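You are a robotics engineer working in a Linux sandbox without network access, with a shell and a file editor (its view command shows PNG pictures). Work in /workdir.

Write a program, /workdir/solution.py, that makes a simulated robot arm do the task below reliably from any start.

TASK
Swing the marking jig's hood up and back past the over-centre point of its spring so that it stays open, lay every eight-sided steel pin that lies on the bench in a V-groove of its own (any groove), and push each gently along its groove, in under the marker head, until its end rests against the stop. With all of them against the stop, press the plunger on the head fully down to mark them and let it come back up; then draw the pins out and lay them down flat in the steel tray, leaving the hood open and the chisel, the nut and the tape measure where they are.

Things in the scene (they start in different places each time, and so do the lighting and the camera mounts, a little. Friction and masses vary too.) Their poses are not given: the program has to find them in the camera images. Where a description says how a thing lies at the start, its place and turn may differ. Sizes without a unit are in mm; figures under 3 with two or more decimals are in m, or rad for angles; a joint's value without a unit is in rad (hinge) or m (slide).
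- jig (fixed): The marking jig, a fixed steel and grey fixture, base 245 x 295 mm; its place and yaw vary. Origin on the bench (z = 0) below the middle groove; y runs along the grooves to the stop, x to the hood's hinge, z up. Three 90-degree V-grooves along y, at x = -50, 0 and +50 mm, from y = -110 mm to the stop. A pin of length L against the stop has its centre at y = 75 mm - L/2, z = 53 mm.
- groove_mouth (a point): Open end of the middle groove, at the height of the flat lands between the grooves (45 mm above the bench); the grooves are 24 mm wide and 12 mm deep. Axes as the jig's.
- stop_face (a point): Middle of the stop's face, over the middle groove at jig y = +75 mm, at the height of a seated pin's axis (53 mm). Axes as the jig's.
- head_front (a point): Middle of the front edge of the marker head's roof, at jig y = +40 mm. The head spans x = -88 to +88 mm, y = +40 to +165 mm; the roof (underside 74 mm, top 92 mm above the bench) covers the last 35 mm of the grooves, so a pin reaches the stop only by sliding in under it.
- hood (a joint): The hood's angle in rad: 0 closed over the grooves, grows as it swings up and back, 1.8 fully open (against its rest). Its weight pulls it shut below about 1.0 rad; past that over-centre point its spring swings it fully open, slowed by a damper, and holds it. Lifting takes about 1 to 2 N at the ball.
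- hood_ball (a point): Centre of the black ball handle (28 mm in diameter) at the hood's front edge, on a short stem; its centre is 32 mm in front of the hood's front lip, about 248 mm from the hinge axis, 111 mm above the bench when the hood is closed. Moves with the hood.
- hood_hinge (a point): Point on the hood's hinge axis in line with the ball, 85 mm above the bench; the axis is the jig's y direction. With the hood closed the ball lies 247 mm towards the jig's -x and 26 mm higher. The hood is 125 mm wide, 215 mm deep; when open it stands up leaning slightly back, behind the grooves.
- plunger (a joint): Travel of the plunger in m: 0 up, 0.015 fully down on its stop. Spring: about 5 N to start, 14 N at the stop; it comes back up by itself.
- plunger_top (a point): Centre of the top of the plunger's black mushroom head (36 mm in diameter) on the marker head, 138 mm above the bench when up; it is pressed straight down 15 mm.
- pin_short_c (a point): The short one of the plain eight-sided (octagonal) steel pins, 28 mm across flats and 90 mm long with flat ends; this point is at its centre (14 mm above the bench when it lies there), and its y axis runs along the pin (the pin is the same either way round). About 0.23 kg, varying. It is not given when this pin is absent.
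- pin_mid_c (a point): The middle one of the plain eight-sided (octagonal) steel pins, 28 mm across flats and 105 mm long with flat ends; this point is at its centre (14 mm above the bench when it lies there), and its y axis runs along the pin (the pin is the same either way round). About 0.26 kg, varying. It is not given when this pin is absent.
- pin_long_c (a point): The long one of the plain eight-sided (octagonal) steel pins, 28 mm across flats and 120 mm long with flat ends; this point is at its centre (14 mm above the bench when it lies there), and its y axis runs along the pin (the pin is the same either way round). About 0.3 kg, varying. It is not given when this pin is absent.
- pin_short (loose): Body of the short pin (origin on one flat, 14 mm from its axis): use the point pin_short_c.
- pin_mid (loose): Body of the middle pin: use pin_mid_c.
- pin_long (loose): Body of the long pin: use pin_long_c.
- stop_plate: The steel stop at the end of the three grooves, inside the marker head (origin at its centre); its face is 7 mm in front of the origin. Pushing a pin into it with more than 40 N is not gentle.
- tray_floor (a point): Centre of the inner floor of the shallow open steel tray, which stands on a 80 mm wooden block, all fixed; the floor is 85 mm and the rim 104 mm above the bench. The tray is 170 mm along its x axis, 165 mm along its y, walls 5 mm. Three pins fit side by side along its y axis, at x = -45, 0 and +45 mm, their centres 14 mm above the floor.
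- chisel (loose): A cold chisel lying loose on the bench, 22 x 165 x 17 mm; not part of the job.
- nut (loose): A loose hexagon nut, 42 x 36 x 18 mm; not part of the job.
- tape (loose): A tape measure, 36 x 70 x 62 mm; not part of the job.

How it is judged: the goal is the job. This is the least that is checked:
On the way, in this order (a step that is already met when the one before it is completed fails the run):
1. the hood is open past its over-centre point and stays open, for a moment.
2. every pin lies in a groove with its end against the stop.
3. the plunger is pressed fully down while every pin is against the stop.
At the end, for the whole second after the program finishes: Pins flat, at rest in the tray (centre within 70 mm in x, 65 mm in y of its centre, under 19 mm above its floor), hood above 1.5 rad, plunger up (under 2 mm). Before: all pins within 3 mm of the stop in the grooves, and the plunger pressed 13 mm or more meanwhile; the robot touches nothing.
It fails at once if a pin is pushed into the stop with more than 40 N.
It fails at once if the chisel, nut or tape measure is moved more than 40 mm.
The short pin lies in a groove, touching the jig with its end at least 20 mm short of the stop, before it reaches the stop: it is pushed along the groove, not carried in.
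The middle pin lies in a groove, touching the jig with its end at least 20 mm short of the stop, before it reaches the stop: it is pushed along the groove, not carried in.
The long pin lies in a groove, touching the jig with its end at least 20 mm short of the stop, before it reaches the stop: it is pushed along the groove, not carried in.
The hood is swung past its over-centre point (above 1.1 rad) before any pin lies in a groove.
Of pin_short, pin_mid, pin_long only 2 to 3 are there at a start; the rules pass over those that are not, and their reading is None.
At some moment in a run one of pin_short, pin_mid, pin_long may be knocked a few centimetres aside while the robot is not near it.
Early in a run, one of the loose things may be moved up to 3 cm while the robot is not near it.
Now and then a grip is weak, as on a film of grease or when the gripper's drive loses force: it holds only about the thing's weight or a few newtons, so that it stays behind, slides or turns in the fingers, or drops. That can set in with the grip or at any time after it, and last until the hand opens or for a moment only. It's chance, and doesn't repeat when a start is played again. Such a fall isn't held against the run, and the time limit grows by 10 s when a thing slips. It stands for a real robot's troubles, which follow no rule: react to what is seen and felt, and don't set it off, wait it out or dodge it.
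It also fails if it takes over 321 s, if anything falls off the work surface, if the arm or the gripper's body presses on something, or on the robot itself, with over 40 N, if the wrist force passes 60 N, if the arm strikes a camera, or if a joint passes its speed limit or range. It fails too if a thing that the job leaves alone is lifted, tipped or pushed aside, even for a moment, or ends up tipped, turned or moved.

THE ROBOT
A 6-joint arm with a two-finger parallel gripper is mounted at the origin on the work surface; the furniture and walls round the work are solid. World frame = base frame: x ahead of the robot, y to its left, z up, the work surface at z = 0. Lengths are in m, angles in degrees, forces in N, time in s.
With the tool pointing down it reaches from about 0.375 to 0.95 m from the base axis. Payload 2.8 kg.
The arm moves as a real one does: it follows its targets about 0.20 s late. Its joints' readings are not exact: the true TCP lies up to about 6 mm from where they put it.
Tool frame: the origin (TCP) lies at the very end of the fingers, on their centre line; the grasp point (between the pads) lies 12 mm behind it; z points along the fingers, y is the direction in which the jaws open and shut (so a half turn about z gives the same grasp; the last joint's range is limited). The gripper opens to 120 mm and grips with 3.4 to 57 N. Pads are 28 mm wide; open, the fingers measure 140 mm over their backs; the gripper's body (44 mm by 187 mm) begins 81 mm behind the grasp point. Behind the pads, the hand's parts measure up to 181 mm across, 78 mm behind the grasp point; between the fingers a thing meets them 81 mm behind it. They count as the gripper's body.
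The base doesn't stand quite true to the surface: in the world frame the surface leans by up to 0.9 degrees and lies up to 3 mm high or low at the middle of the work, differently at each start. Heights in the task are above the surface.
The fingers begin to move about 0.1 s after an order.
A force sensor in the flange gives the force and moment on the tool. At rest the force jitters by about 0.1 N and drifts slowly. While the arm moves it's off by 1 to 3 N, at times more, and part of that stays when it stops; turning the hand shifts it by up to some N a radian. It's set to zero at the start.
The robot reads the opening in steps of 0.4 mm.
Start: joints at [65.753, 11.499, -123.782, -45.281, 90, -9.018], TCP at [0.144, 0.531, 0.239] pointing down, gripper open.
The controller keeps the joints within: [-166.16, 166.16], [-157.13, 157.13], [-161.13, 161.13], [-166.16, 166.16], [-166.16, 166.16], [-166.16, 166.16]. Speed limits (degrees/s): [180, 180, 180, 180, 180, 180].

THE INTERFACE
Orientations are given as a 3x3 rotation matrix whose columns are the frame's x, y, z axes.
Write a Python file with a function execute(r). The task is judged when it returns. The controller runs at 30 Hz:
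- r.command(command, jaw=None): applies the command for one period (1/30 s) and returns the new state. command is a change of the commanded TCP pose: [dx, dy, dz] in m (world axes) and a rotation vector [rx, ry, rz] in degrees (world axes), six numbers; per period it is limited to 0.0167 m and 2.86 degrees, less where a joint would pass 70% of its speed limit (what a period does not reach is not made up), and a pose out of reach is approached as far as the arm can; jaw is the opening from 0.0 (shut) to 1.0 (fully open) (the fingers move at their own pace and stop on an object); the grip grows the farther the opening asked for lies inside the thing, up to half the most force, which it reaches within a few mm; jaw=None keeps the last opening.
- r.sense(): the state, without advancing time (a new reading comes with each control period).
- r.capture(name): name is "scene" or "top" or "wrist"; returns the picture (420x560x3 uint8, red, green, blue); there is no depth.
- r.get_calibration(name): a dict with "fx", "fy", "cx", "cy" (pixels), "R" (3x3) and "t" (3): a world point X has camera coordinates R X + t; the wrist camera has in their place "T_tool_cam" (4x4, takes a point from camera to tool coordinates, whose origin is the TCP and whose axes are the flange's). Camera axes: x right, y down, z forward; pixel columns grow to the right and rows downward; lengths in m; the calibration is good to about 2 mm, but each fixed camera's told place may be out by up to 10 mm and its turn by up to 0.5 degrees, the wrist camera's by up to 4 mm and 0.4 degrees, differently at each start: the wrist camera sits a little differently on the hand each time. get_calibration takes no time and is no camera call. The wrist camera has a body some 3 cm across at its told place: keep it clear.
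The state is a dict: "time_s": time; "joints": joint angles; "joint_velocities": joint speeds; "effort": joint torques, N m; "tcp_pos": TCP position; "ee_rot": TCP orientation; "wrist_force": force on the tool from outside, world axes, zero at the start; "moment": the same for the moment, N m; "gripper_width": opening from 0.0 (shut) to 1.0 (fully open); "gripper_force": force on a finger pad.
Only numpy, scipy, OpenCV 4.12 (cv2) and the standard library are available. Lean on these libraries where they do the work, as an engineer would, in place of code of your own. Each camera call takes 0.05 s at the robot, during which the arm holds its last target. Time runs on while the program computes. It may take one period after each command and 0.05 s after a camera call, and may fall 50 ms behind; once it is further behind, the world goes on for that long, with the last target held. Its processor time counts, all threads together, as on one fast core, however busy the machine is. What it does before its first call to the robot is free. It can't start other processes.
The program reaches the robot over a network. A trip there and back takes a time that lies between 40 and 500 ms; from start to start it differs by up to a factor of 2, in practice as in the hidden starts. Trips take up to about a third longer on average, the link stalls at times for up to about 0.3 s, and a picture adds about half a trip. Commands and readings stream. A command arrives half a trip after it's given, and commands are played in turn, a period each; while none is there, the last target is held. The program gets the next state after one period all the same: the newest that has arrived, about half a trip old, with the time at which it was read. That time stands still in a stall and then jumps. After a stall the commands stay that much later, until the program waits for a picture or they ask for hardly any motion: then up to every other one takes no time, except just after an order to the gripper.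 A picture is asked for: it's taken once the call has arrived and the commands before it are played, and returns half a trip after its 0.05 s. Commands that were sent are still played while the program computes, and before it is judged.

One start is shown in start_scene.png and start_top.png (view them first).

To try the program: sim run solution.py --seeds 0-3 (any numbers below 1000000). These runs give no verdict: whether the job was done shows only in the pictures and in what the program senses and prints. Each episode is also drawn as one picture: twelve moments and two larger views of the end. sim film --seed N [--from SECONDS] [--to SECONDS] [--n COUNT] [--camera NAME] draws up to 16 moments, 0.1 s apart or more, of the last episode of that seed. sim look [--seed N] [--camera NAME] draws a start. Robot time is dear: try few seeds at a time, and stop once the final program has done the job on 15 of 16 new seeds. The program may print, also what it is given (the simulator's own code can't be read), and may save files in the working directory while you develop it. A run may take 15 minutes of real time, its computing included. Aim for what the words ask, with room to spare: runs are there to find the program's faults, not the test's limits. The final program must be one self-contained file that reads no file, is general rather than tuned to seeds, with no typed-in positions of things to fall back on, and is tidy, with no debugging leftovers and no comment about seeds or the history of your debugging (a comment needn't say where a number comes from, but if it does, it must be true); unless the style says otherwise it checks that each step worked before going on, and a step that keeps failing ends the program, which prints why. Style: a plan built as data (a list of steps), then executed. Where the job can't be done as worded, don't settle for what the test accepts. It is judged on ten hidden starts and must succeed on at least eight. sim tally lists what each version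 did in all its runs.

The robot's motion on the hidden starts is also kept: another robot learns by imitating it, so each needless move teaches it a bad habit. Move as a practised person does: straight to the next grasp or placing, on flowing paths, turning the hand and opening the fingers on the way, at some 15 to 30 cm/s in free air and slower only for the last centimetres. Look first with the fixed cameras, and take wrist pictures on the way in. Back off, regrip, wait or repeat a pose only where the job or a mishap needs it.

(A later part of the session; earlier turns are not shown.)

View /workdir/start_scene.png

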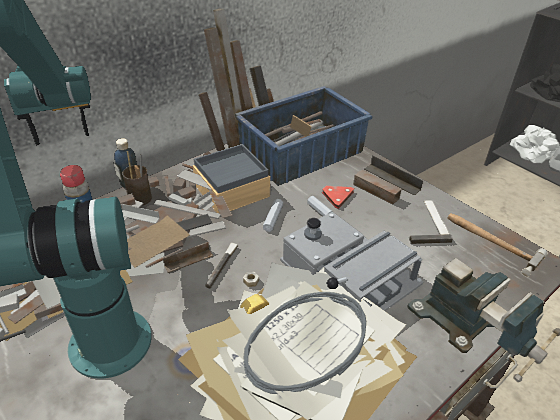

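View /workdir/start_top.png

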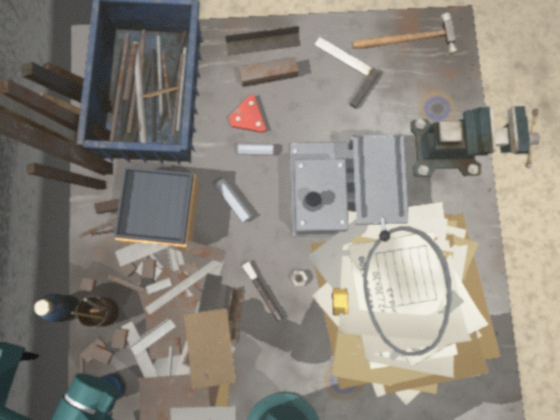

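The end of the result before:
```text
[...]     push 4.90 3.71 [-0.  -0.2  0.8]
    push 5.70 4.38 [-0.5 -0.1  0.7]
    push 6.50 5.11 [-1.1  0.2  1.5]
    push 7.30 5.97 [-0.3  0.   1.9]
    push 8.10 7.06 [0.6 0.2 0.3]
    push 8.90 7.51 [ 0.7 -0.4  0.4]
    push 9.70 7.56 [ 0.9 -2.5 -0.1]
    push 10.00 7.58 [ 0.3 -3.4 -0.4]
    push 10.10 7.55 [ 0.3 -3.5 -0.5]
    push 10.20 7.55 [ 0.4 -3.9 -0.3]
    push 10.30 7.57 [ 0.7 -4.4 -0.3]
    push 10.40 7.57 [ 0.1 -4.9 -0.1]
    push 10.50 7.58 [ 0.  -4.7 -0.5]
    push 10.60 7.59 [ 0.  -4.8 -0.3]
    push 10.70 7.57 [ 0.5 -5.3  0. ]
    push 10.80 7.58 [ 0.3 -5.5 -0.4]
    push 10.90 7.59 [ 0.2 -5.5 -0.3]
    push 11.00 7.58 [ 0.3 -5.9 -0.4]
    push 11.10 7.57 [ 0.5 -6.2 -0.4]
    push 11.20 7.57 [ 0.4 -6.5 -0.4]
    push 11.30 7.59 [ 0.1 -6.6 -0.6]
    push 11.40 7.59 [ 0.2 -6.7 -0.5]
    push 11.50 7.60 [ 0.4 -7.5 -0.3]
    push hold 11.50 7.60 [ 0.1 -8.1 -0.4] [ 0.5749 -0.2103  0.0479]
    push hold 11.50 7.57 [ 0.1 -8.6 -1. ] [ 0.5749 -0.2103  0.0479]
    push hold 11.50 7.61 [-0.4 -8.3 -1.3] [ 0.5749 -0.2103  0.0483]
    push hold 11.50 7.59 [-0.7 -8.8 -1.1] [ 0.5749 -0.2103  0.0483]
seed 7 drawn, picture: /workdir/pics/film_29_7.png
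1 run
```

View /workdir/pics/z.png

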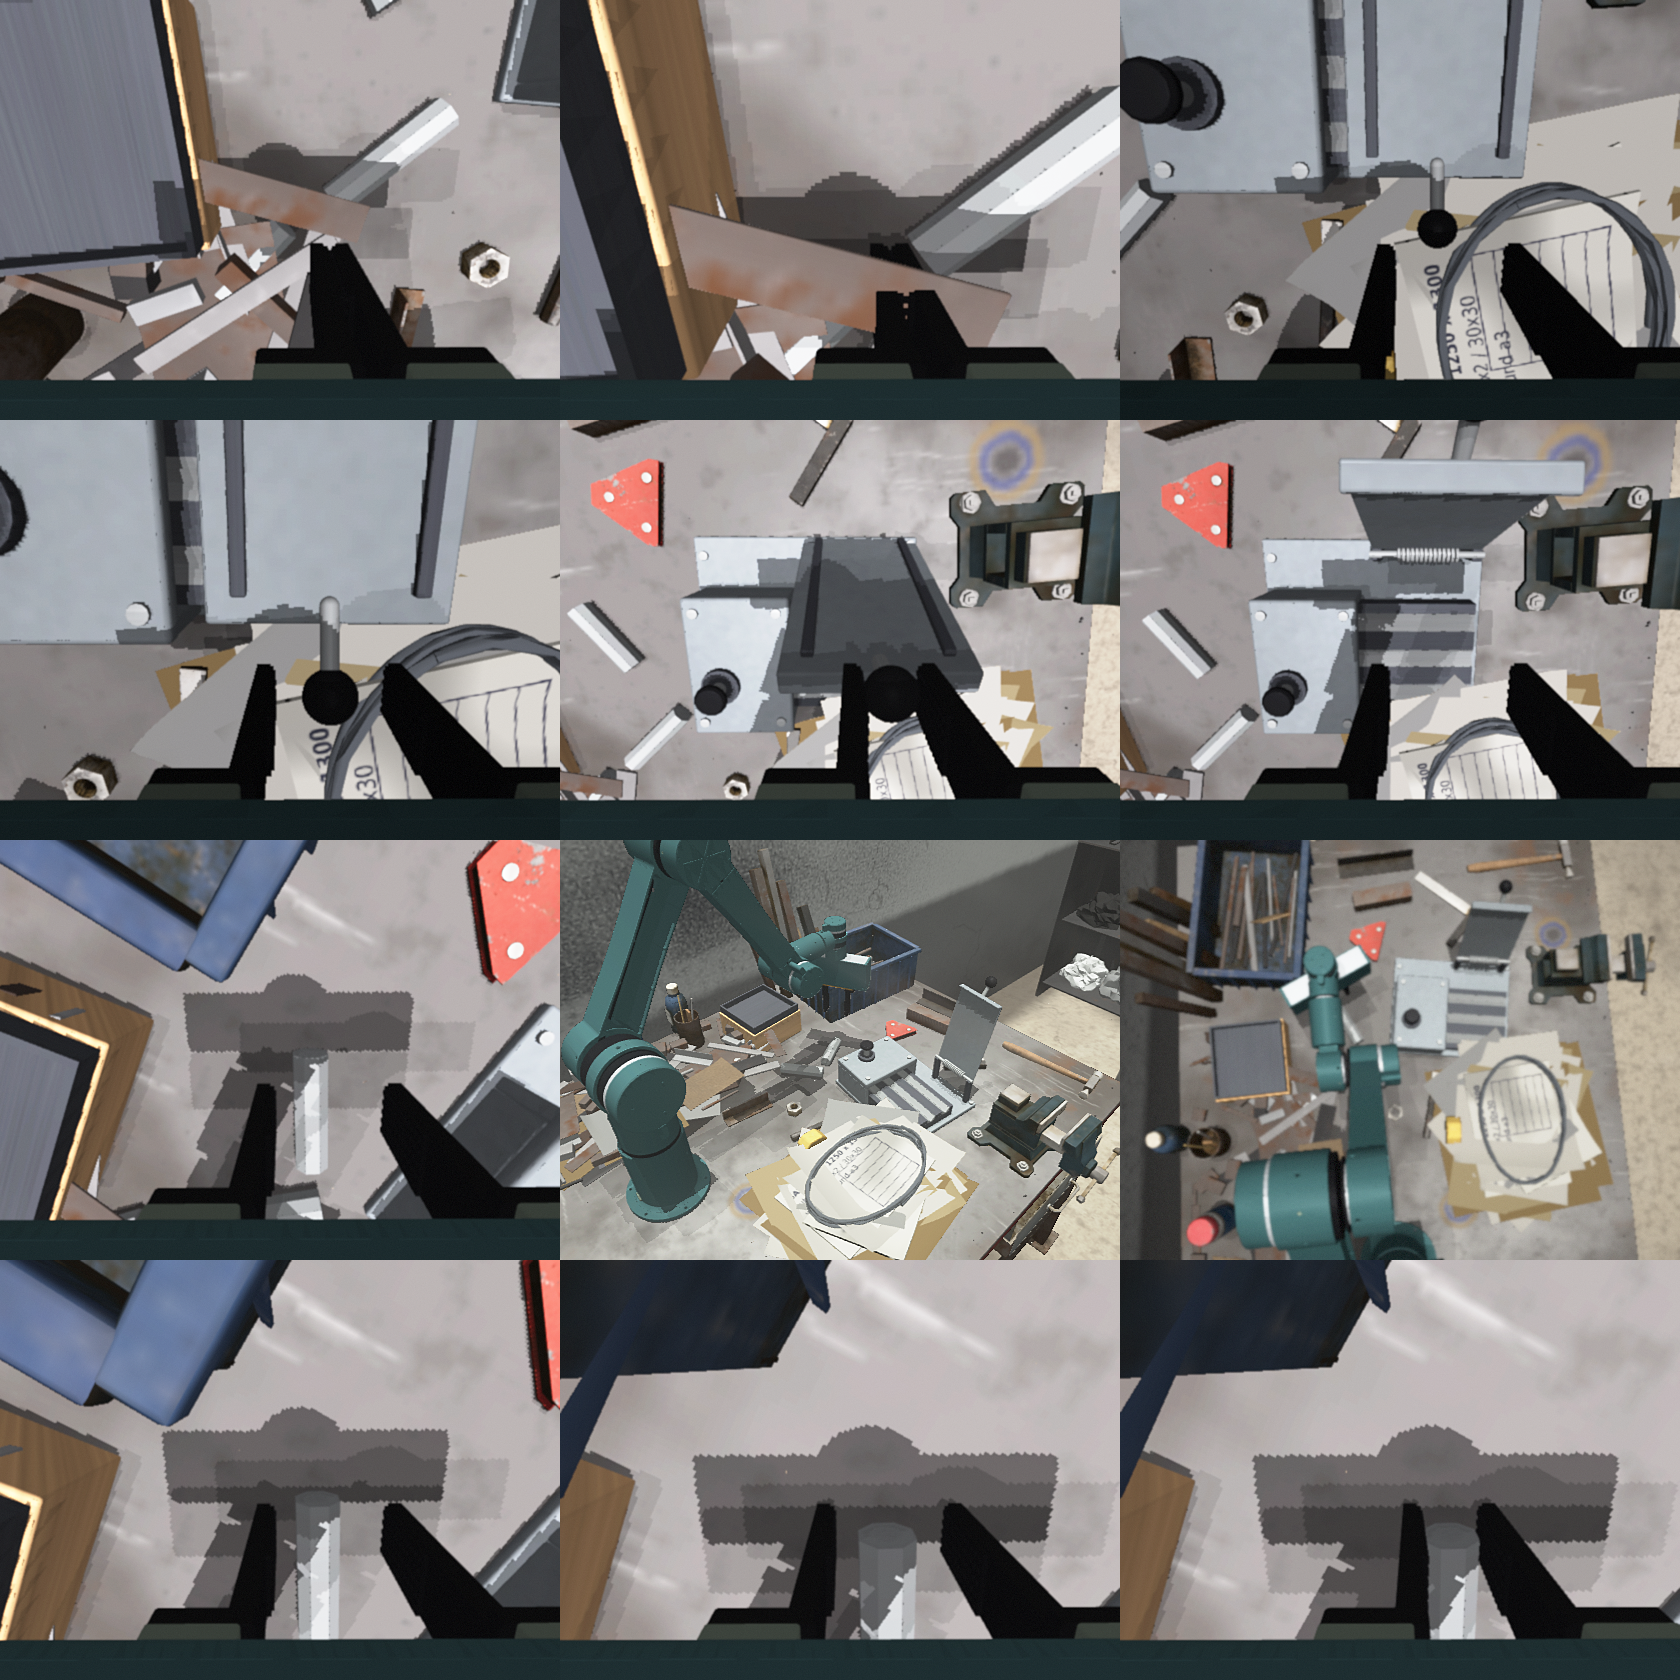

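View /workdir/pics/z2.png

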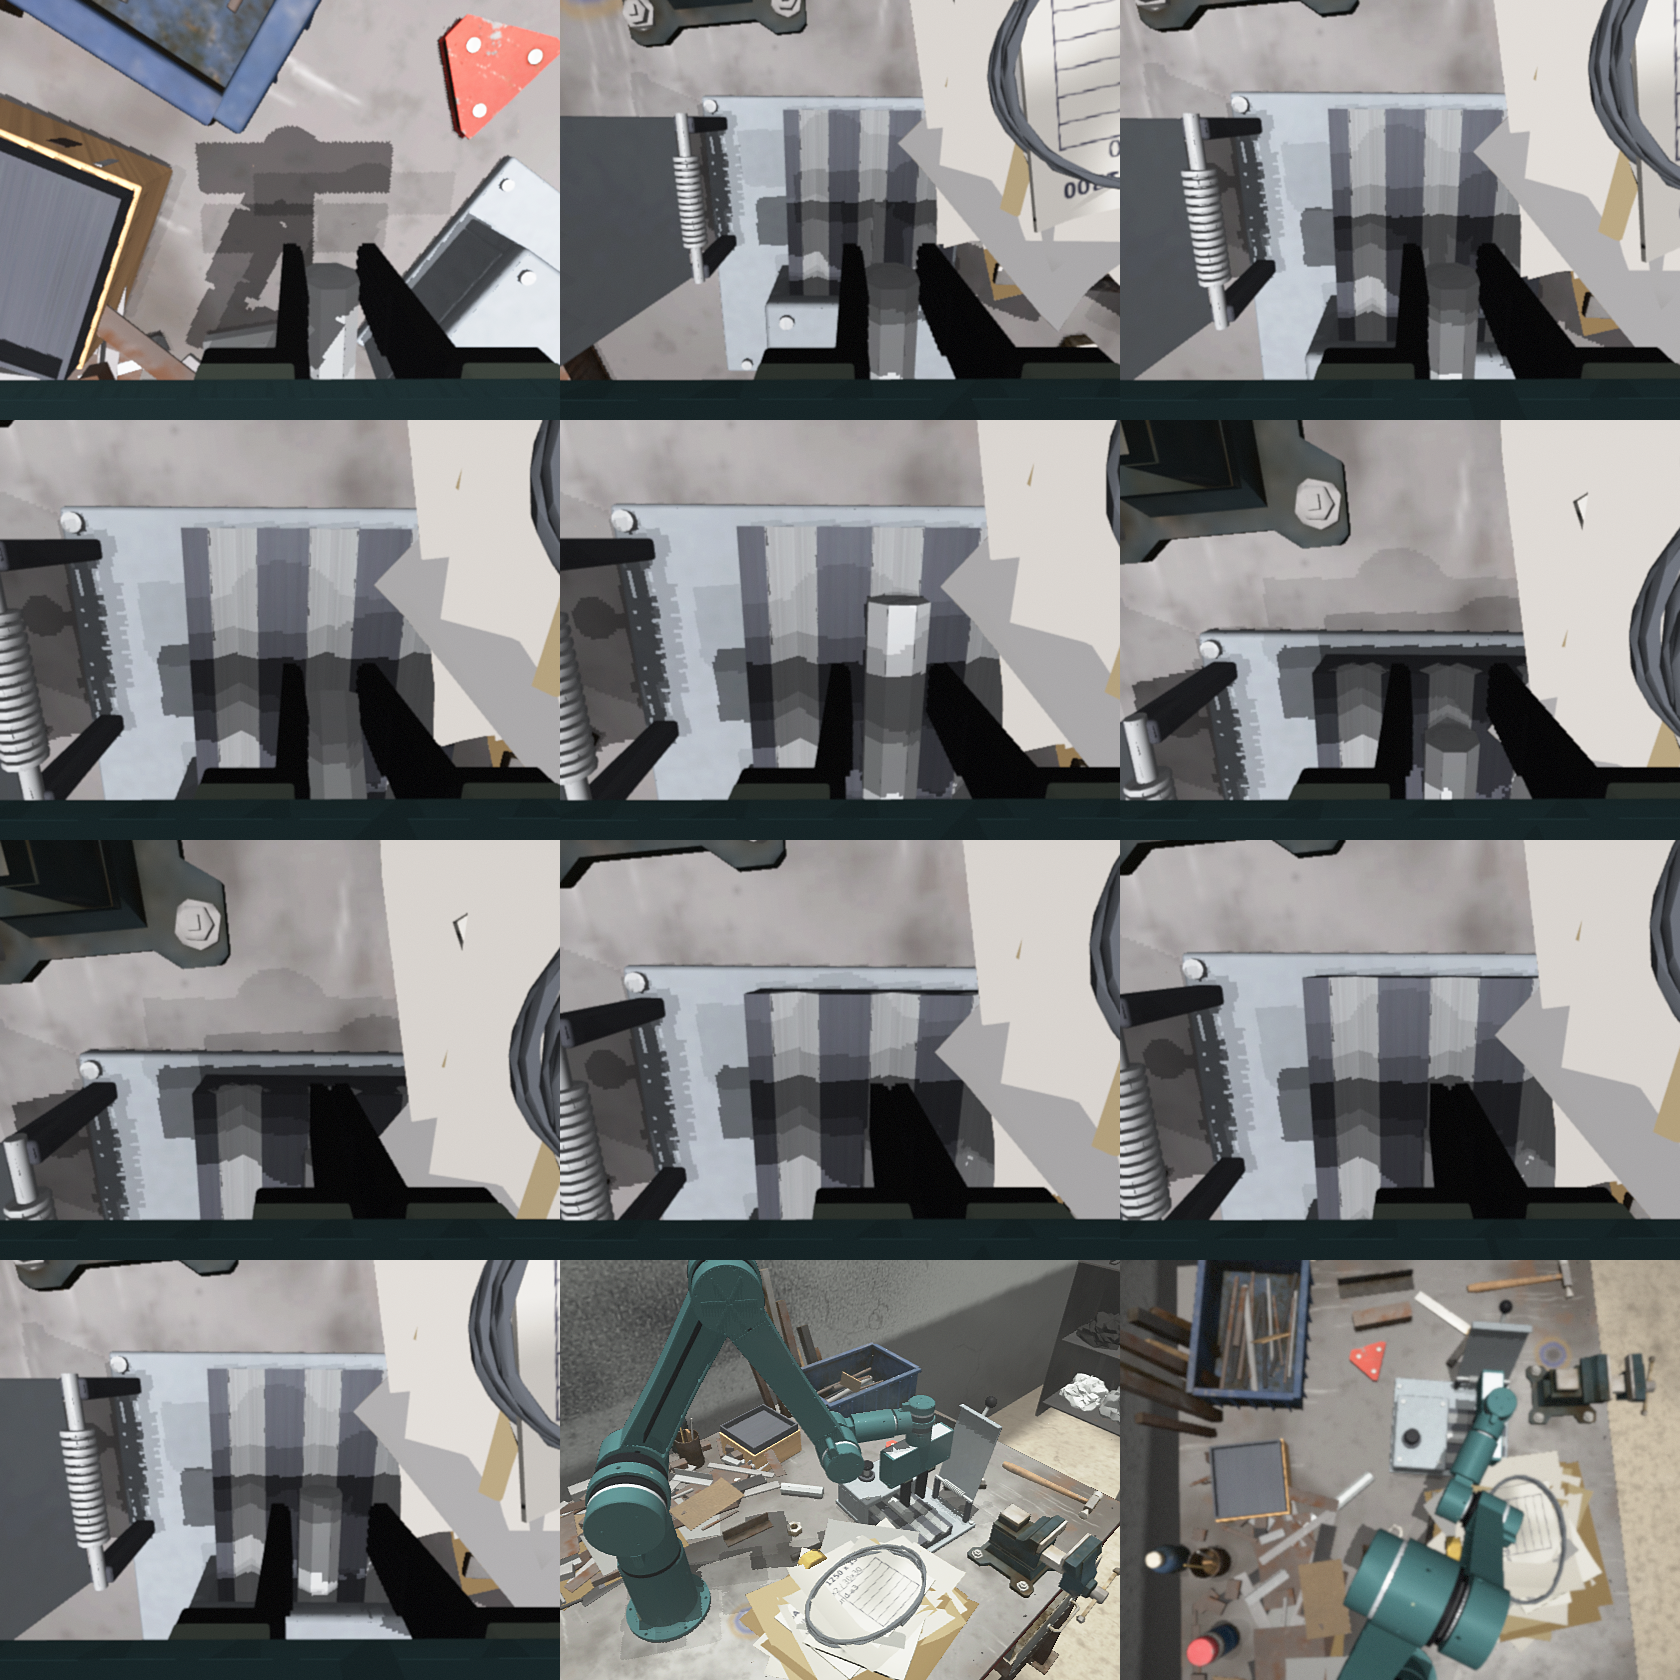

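```bash
cd /workdir/dev; python3 - <<'E'
from util import *
np.set_printoptions(precision=4,suppress=True,linewidth=200)
log,pics=pickle.load(open('../data/x2.pkl','rb'))
l1,p1=pickle.load(open('../data/x1.pkl','rb'))
ims=[ortho(p[1],p[2],.5,.75,0.02,.27,.02,.0006) for p in (p1[0],p1[6],pics[5],pics[6],pics[7],pics[9])]
ims+= [cv2.resize(np.clip(pics[i][1][150:380,220:450]*2.,0,255).astype('u1'),ims[0].shape[:2]) for i in (11,12,14,15,16,21)]
save('z',grid(ims,4))
for p,R,j,s in log:
    if 44<s['time_s']<53 and int(s['time_s']*30)%6==0: print('%.2f'%s['time_s'],s['tcp_pos'],s['wrist_force'].round(1),s['moment'].round(2),round(s['gripper_width']*120,1))
E
```

View /workdir/pics/z.png

```text
44.03 [ 0.5762 -0.1962  0.1076] [-2.9 -1.6 -2.6] [-0.17  0.08 -0.03] 27.7
44.20 [ 0.5762 -0.1962  0.1076] [-2.9 -1.9 -2.3] [-0.18  0.08 -0.04] 27.7
44.23 [ 0.5762 -0.1962  0.1075] [-2.7 -2.1 -2.4] [-0.17  0.08 -0.04] 27.7
44.40 [ 0.5765 -0.1963  0.1064] [-2.9 -2.  -1.4] [-0.17  0.08 -0.04] 27.7
44.43 [ 0.5765 -0.1963  0.1055] [-2.8 -1.6 -1.4] [-0.15  0.09 -0.05] 27.7
44.60 [ 0.5767 -0.1963  0.0958] [-3.4 -1.5  1.4] [ 0.09  0.21 -0.02] 27.7
44.63 [ 0.5773 -0.1967  0.0936] [-4.7 -1.9  4.4] [0.12 0.34 0.03] 27.7
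44.80 [ 0.577  -0.197   0.0769] [-3.  -4.1  3.5] [-0.3  -0.05 -0.11] 27.7
44.83 [ 0.5768 -0.1967  0.0742] [-1.8 -3.6  3.3] [-0.22 -0.11 -0.11] 27.7
45.00 [ 0.5748 -0.1958  0.0583] [-2.7 -4.1  1.9] [-0.22  0.02 -0.06] 27.7
45.03 [ 0.5746 -0.1957  0.0565] [-4.1 -3.8  2.4] [-0.22  0.03 -0.07] 27.7
45.23 [ 0.5744 -0.1957  0.0522] [-3.3 -4.8  1.9] [-0.27  0.11 -0.04] 27.7
45.40 [ 0.5745 -0.1958  0.0519] [-3.6 -4.1  2.6] [-0.25  0.19 -0.  ] 27.7
45.43 [ 0.5746 -0.196   0.0519] [-3.7 -5.1  2.5] [-0.34  0.23  0.02] 27.7
45.81 [ 0.5755 -0.1965  0.0522] [-3.8 -4.2  1. ] [-0.35  0.25  0.01] 27.7
46.01 [ 0.5757 -0.1965  0.0523] [-4.2 -4.3  1.7] [-0.39  0.28  0.01] 27.7
46.03 [ 0.5758 -0.1966  0.0524] [-4.  -4.6  1.1] [-0.41  0.25  0.01] 27.7
46.21 [ 0.576  -0.1965  0.0522] [-4.3 -4.4  1. ] [-0.34  0.28  0.01] 27.7
46.23 [ 0.576  -0.1965  0.0521] [-4.3 -4.8  1.1] [-0.34  0.26  0.02] 27.7
46.40 [ 0.5763 -0.1965  0.0519] [-4.  -4.4  1.8] [-0.27  0.25  0.01] 27.7
46.61 [ 0.5764 -0.1965  0.0514] [-2.8 -5.   1.9] [-0.25  0.15 -0.02] 27.7
46.81 [ 0.5764 -0.1964  0.0507] [-3.1 -4.5  2.3] [-0.26  0.08 -0.06] 27.7
46.83 [ 0.5764 -0.1964  0.0506] [-3.  -4.5  2. ] [-0.25  0.07 -0.06] 27.7
47.01 [ 0.5763 -0.1964  0.05  ] [-3.2 -4.7  1.9] [-0.3   0.06 -0.08] 27.7
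47.21 [ 0.5761 -0.1963  0.0492] [-2.9 -4.4  2.6] [-0.27  0.05 -0.07] 27.7
47.23 [ 0.5761 -0.1963  0.0492] [-2.8 -4.5  2.8] [-0.3   0.06 -0.06] 27.7
47.41 [ 0.576  -0.1963  0.0486] [-2.6 -4.5  2.8] [-0.3   0.02 -0.07] 27.7
47.61 [ 0.5759 -0.1962  0.0479] [-2.7 -4.7  1.9] [-0.31  0.02 -0.07] 27.7
47.81 [ 0.576  -0.1964  0.0474] [-3.4 -4.7  2.1] [-0.31  0.17 -0.02] 27.7
47.83 [ 0.5761 -0.1964  0.0473] [-3.2 -4.6  2. ] [-0.3   0.18 -0.01] 27.7
48.01 [ 0.5761 -0.1964  0.0469] [-3.7 -4.5  2.3] [-0.29  0.13 -0.04] 27.7
48.21 [ 0.5761 -0.1963  0.0462] [-3.3 -4.   2.2] [-0.28  0.06 -0.07] 27.7
48.41 [ 0.5759 -0.1965  0.0457] [-3.  -4.2  2.9] [-0.27  0.15 -0.05] 27.7
48.60 [ 0.576  -0.1966  0.0453] [-6.2 -3.4  6.5] [-0.06  0.73  0.02] 27.7
48.81 [ 0.5762 -0.1967  0.0451] [-8.7 -2.4 10.9] [0.2  1.3  0.04] 27.7
49.01 [ 0.5762 -0.1967  0.045 ] [-10.2  -1.7  13.4] [0.34 1.58 0.06] 27.7
49.03 [ 0.5762 -0.1967  0.045 ] [-10.1  -1.7  13.3] [0.34 1.58 0.06] 27.7
49.21 [ 0.5762 -0.1967  0.045 ] [-10.4  -1.4  13.5] [0.35 1.62 0.06] 27.7
49.41 [ 0.5763 -0.1964  0.0448] [-3.6 -3.3  1.6] [-0.18  0.18 -0.06] 28.8
49.61 [ 0.5759 -0.1956  0.0433] [-3.  -1.9  0.2] [-0.02  0.06 -0.05] 39.2
50.21 [ 0.5758 -0.196   0.0434] [-2.3 -2.9  0.3] [-0.07  0.06 -0.05] 39.6
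50.23 [ 0.5757 -0.196   0.0433] [-2.9 -2.7 -0.1] [-0.06  0.07 -0.05] 39.6
50.41 [ 0.5763 -0.1964  0.0436] [-2.8 -1.6  1. ] [-0.04  0.07 -0.04] 39.6
50.61 [ 0.577  -0.2149  0.0462] [-2.8 -0.   0.4] [ 0.02  0.06 -0.04] 39.6
50.81 [ 0.5732 -0.2481  0.0468] [-3.  -2.3  1.1] [-0.07  0.07 -0.05] 39.6
51.01 [ 0.5711 -0.2674  0.0474] [-2.8 -2.  -0.7] [-0.06  0.09 -0.04] 39.6
51.21 [ 0.5707 -0.2703  0.0474] [-2.7 -1.7  0.5] [-0.04  0.06 -0.05] 39.6
51.83 [ 0.5707 -0.2711  0.0475] [-2.7 -1.5  0.6] [-0.04  0.06 -0.04] 39.6
52.00 [ 0.5707 -0.2711  0.0475] [-2.8 -1.6  0.7] [-0.04  0.08 -0.05] 15.3
52.03 [ 0.5707 -0.2711  0.0475] [-2.5 -1.7  0.6] [-0.04  0.06 -0.03] 7.8
52.20 [ 0.5707 -0.2711  0.0475] [-2.7 -1.5  0.3] [-0.04  0.06 -0.04] 0.4
52.23 [ 0.5707 -0.2711  0.0475] [-2.9 -1.5  0.5] [-0.03  0.07 -0.04] 0.4
52.62 [ 0.5707 -0.2711  0.0475] [-2.6 -1.5  0.4] [-0.02  0.07 -0.04] 0.4
52.83 [ 0.5707 -0.2711  0.0475] [-2.8 -1.4  0.5] [-0.04  0.07 -0.04] 0.4
```

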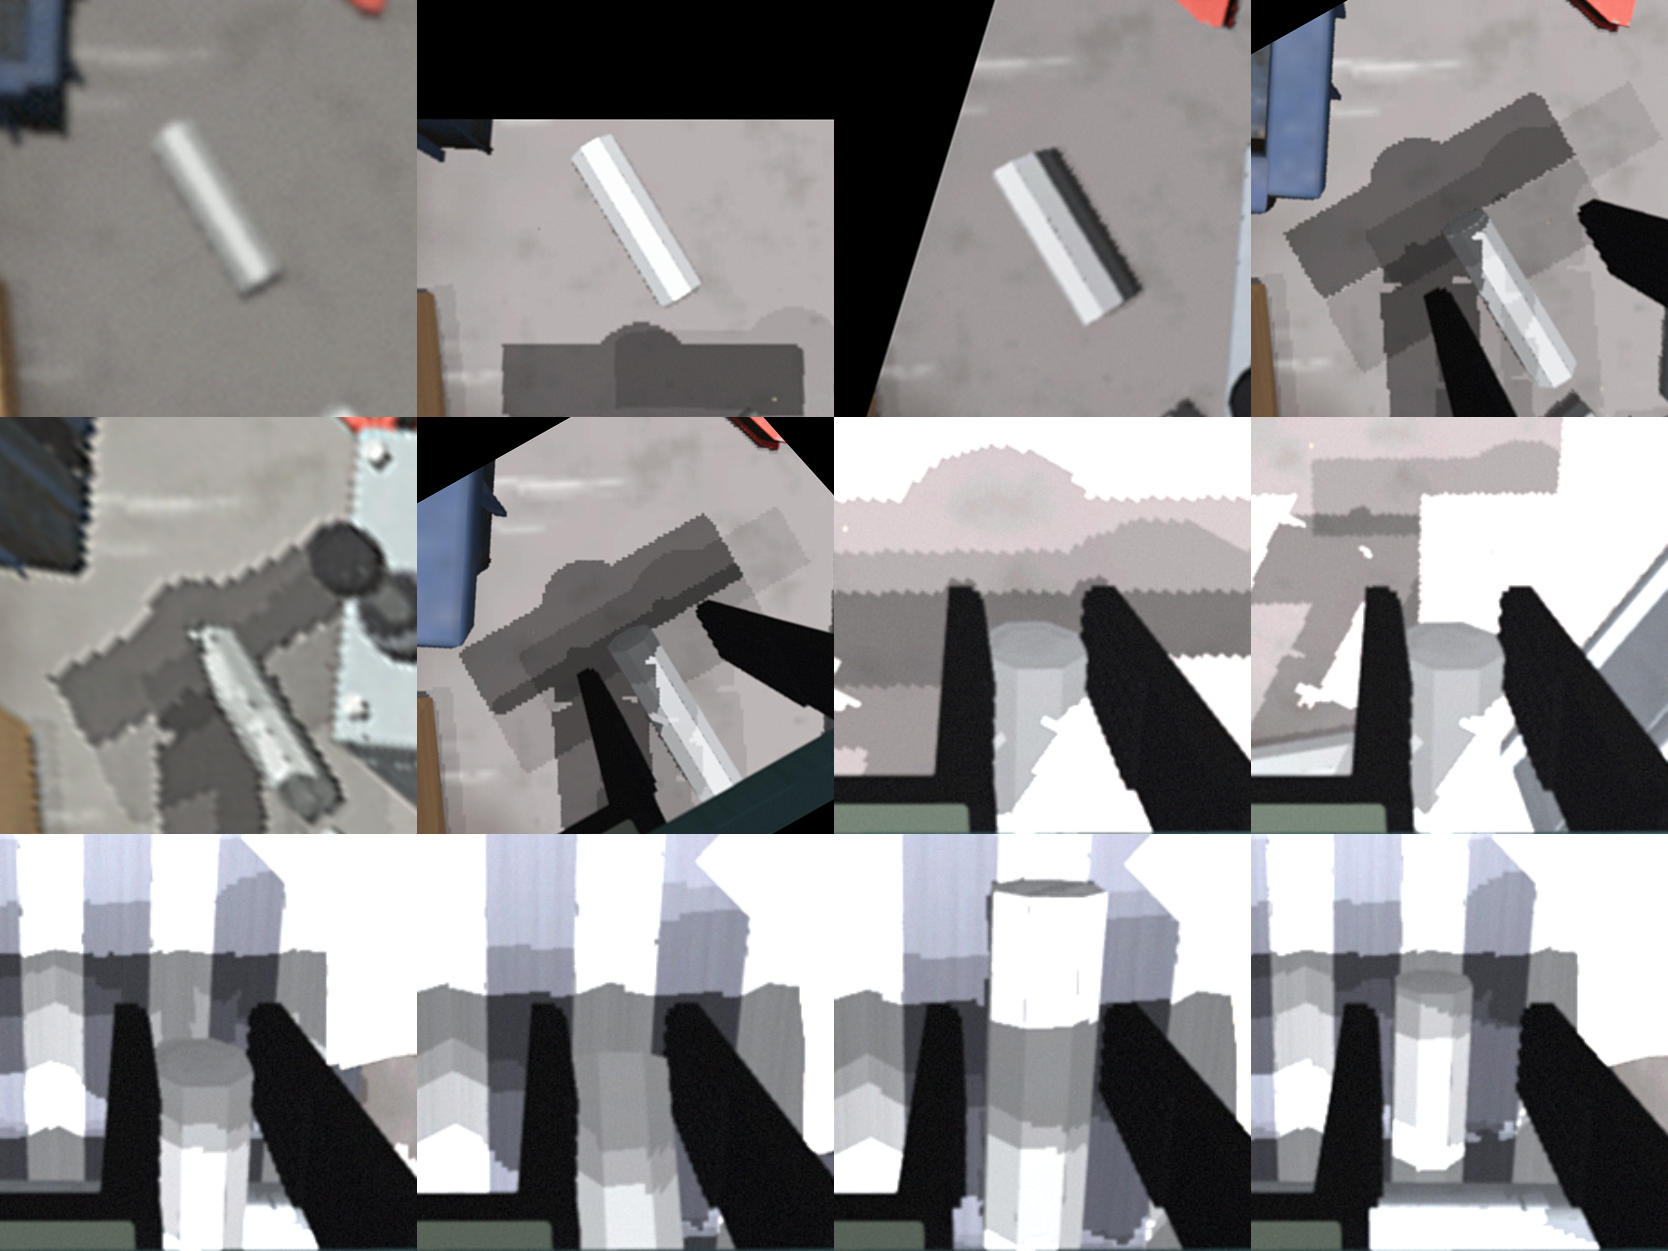

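```bash
cd /workdir; cat dev/xlib.py > dev/x3.py; cat >> dev/x3.py <<'E'
def execute(r):
    a=A(r); a.pic('top',0); a.pic('scene',0); a.pic(w=0)
    T=np.array([0.41,0.17,0.014])
    for az,el,d,pitch in ((-10,45,.38,-15),(-45,50,.40,-20),(-80,50,.42,-20),(-45,35,.4,0)):
        R=down(az,pitch); h=np.array([np.cos(np.radians(az)),np.sin(np.radians(az)),0])
        cam=T+d*(h*np.sin(np.radians(el))+np.array([0,0,1])*np.cos(np.radians(el)))
        p=cam-R@[.078,-.025,-.162]; print(p.round(3))
        if az==-80: p[2]=max(p[2],.15)
        a.move(p,R,v=.25); a.pic(w=.5)
    a.dump('x3_%d'%(time.time()*100))
E
sim run dev/x3.py --seeds 1,18,21,14; cd dev; python3 - <<'E'
from util import *
import glob
ims=[]
for f in sorted(glob.glob('../data/x3_*')):
    log,pics=pickle.load(open(f,'rb')); ims+=[p[1] for p in pics[3:]]
save('z',grid(ims,4))
E
```

View /workdir/pics/z.png

```text
seed 1: ran (10.31 s)
  peaks (forces smoothed over 0.04 s; joint_speed as a share of its limit): {'wrist_N': 1.88, 'joint_speed': 0.31}
  printed:
    [0.555 0.119 0.146]
    [0.518 0.027 0.146]
    [ 0.419 -0.024  0.158]
    [0.499 0.045 0.18 ]
seed 18: ran (9.66 s)
  peaks (forces smoothed over 0.04 s; joint_speed as a share of its limit): {'wrist_N': 1.96, 'joint_speed': 0.31}
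  printed:
    [0.555 0.119 0.146]
    [0.518 0.027 0.146]
    [ 0.419 -0.024  0.158]
    [0.499 0.045 0.18 ]
seed 21: ran (10.0 s)
  peaks (forces smoothed over 0.04 s; joint_speed as a share of its limit): {'wrist_N': 1.6, 'joint_speed': 0.31}
  printed:
    [0.555 0.119 0.146]
    [0.518 0.027 0.146]
    [ 0.419 -0.024  0.158]
    [0.499 0.045 0.18 ]
seed 14: ran (10.32 s)
  peaks (forces smoothed over 0.04 s; joint_speed as a share of its limit): {'wrist_N': 1.89, 'joint_speed': 0.31}
  printed:
    [0.555 0.119 0.146]
    [0.518 0.027 0.146]
    [ 0.419 -0.024  0.158]
    [0.499 0.045 0.18 ]
seed 1 drawn, picture: /workdir/pics/film_33_1.png
seed 14 drawn, picture: /workdir/pics/film_33_14.png
seed 18 drawn, picture: /workdir/pics/film_33_18.png
seed 21 drawn, picture: /workdir/pics/film_33_21.png
4 run
```

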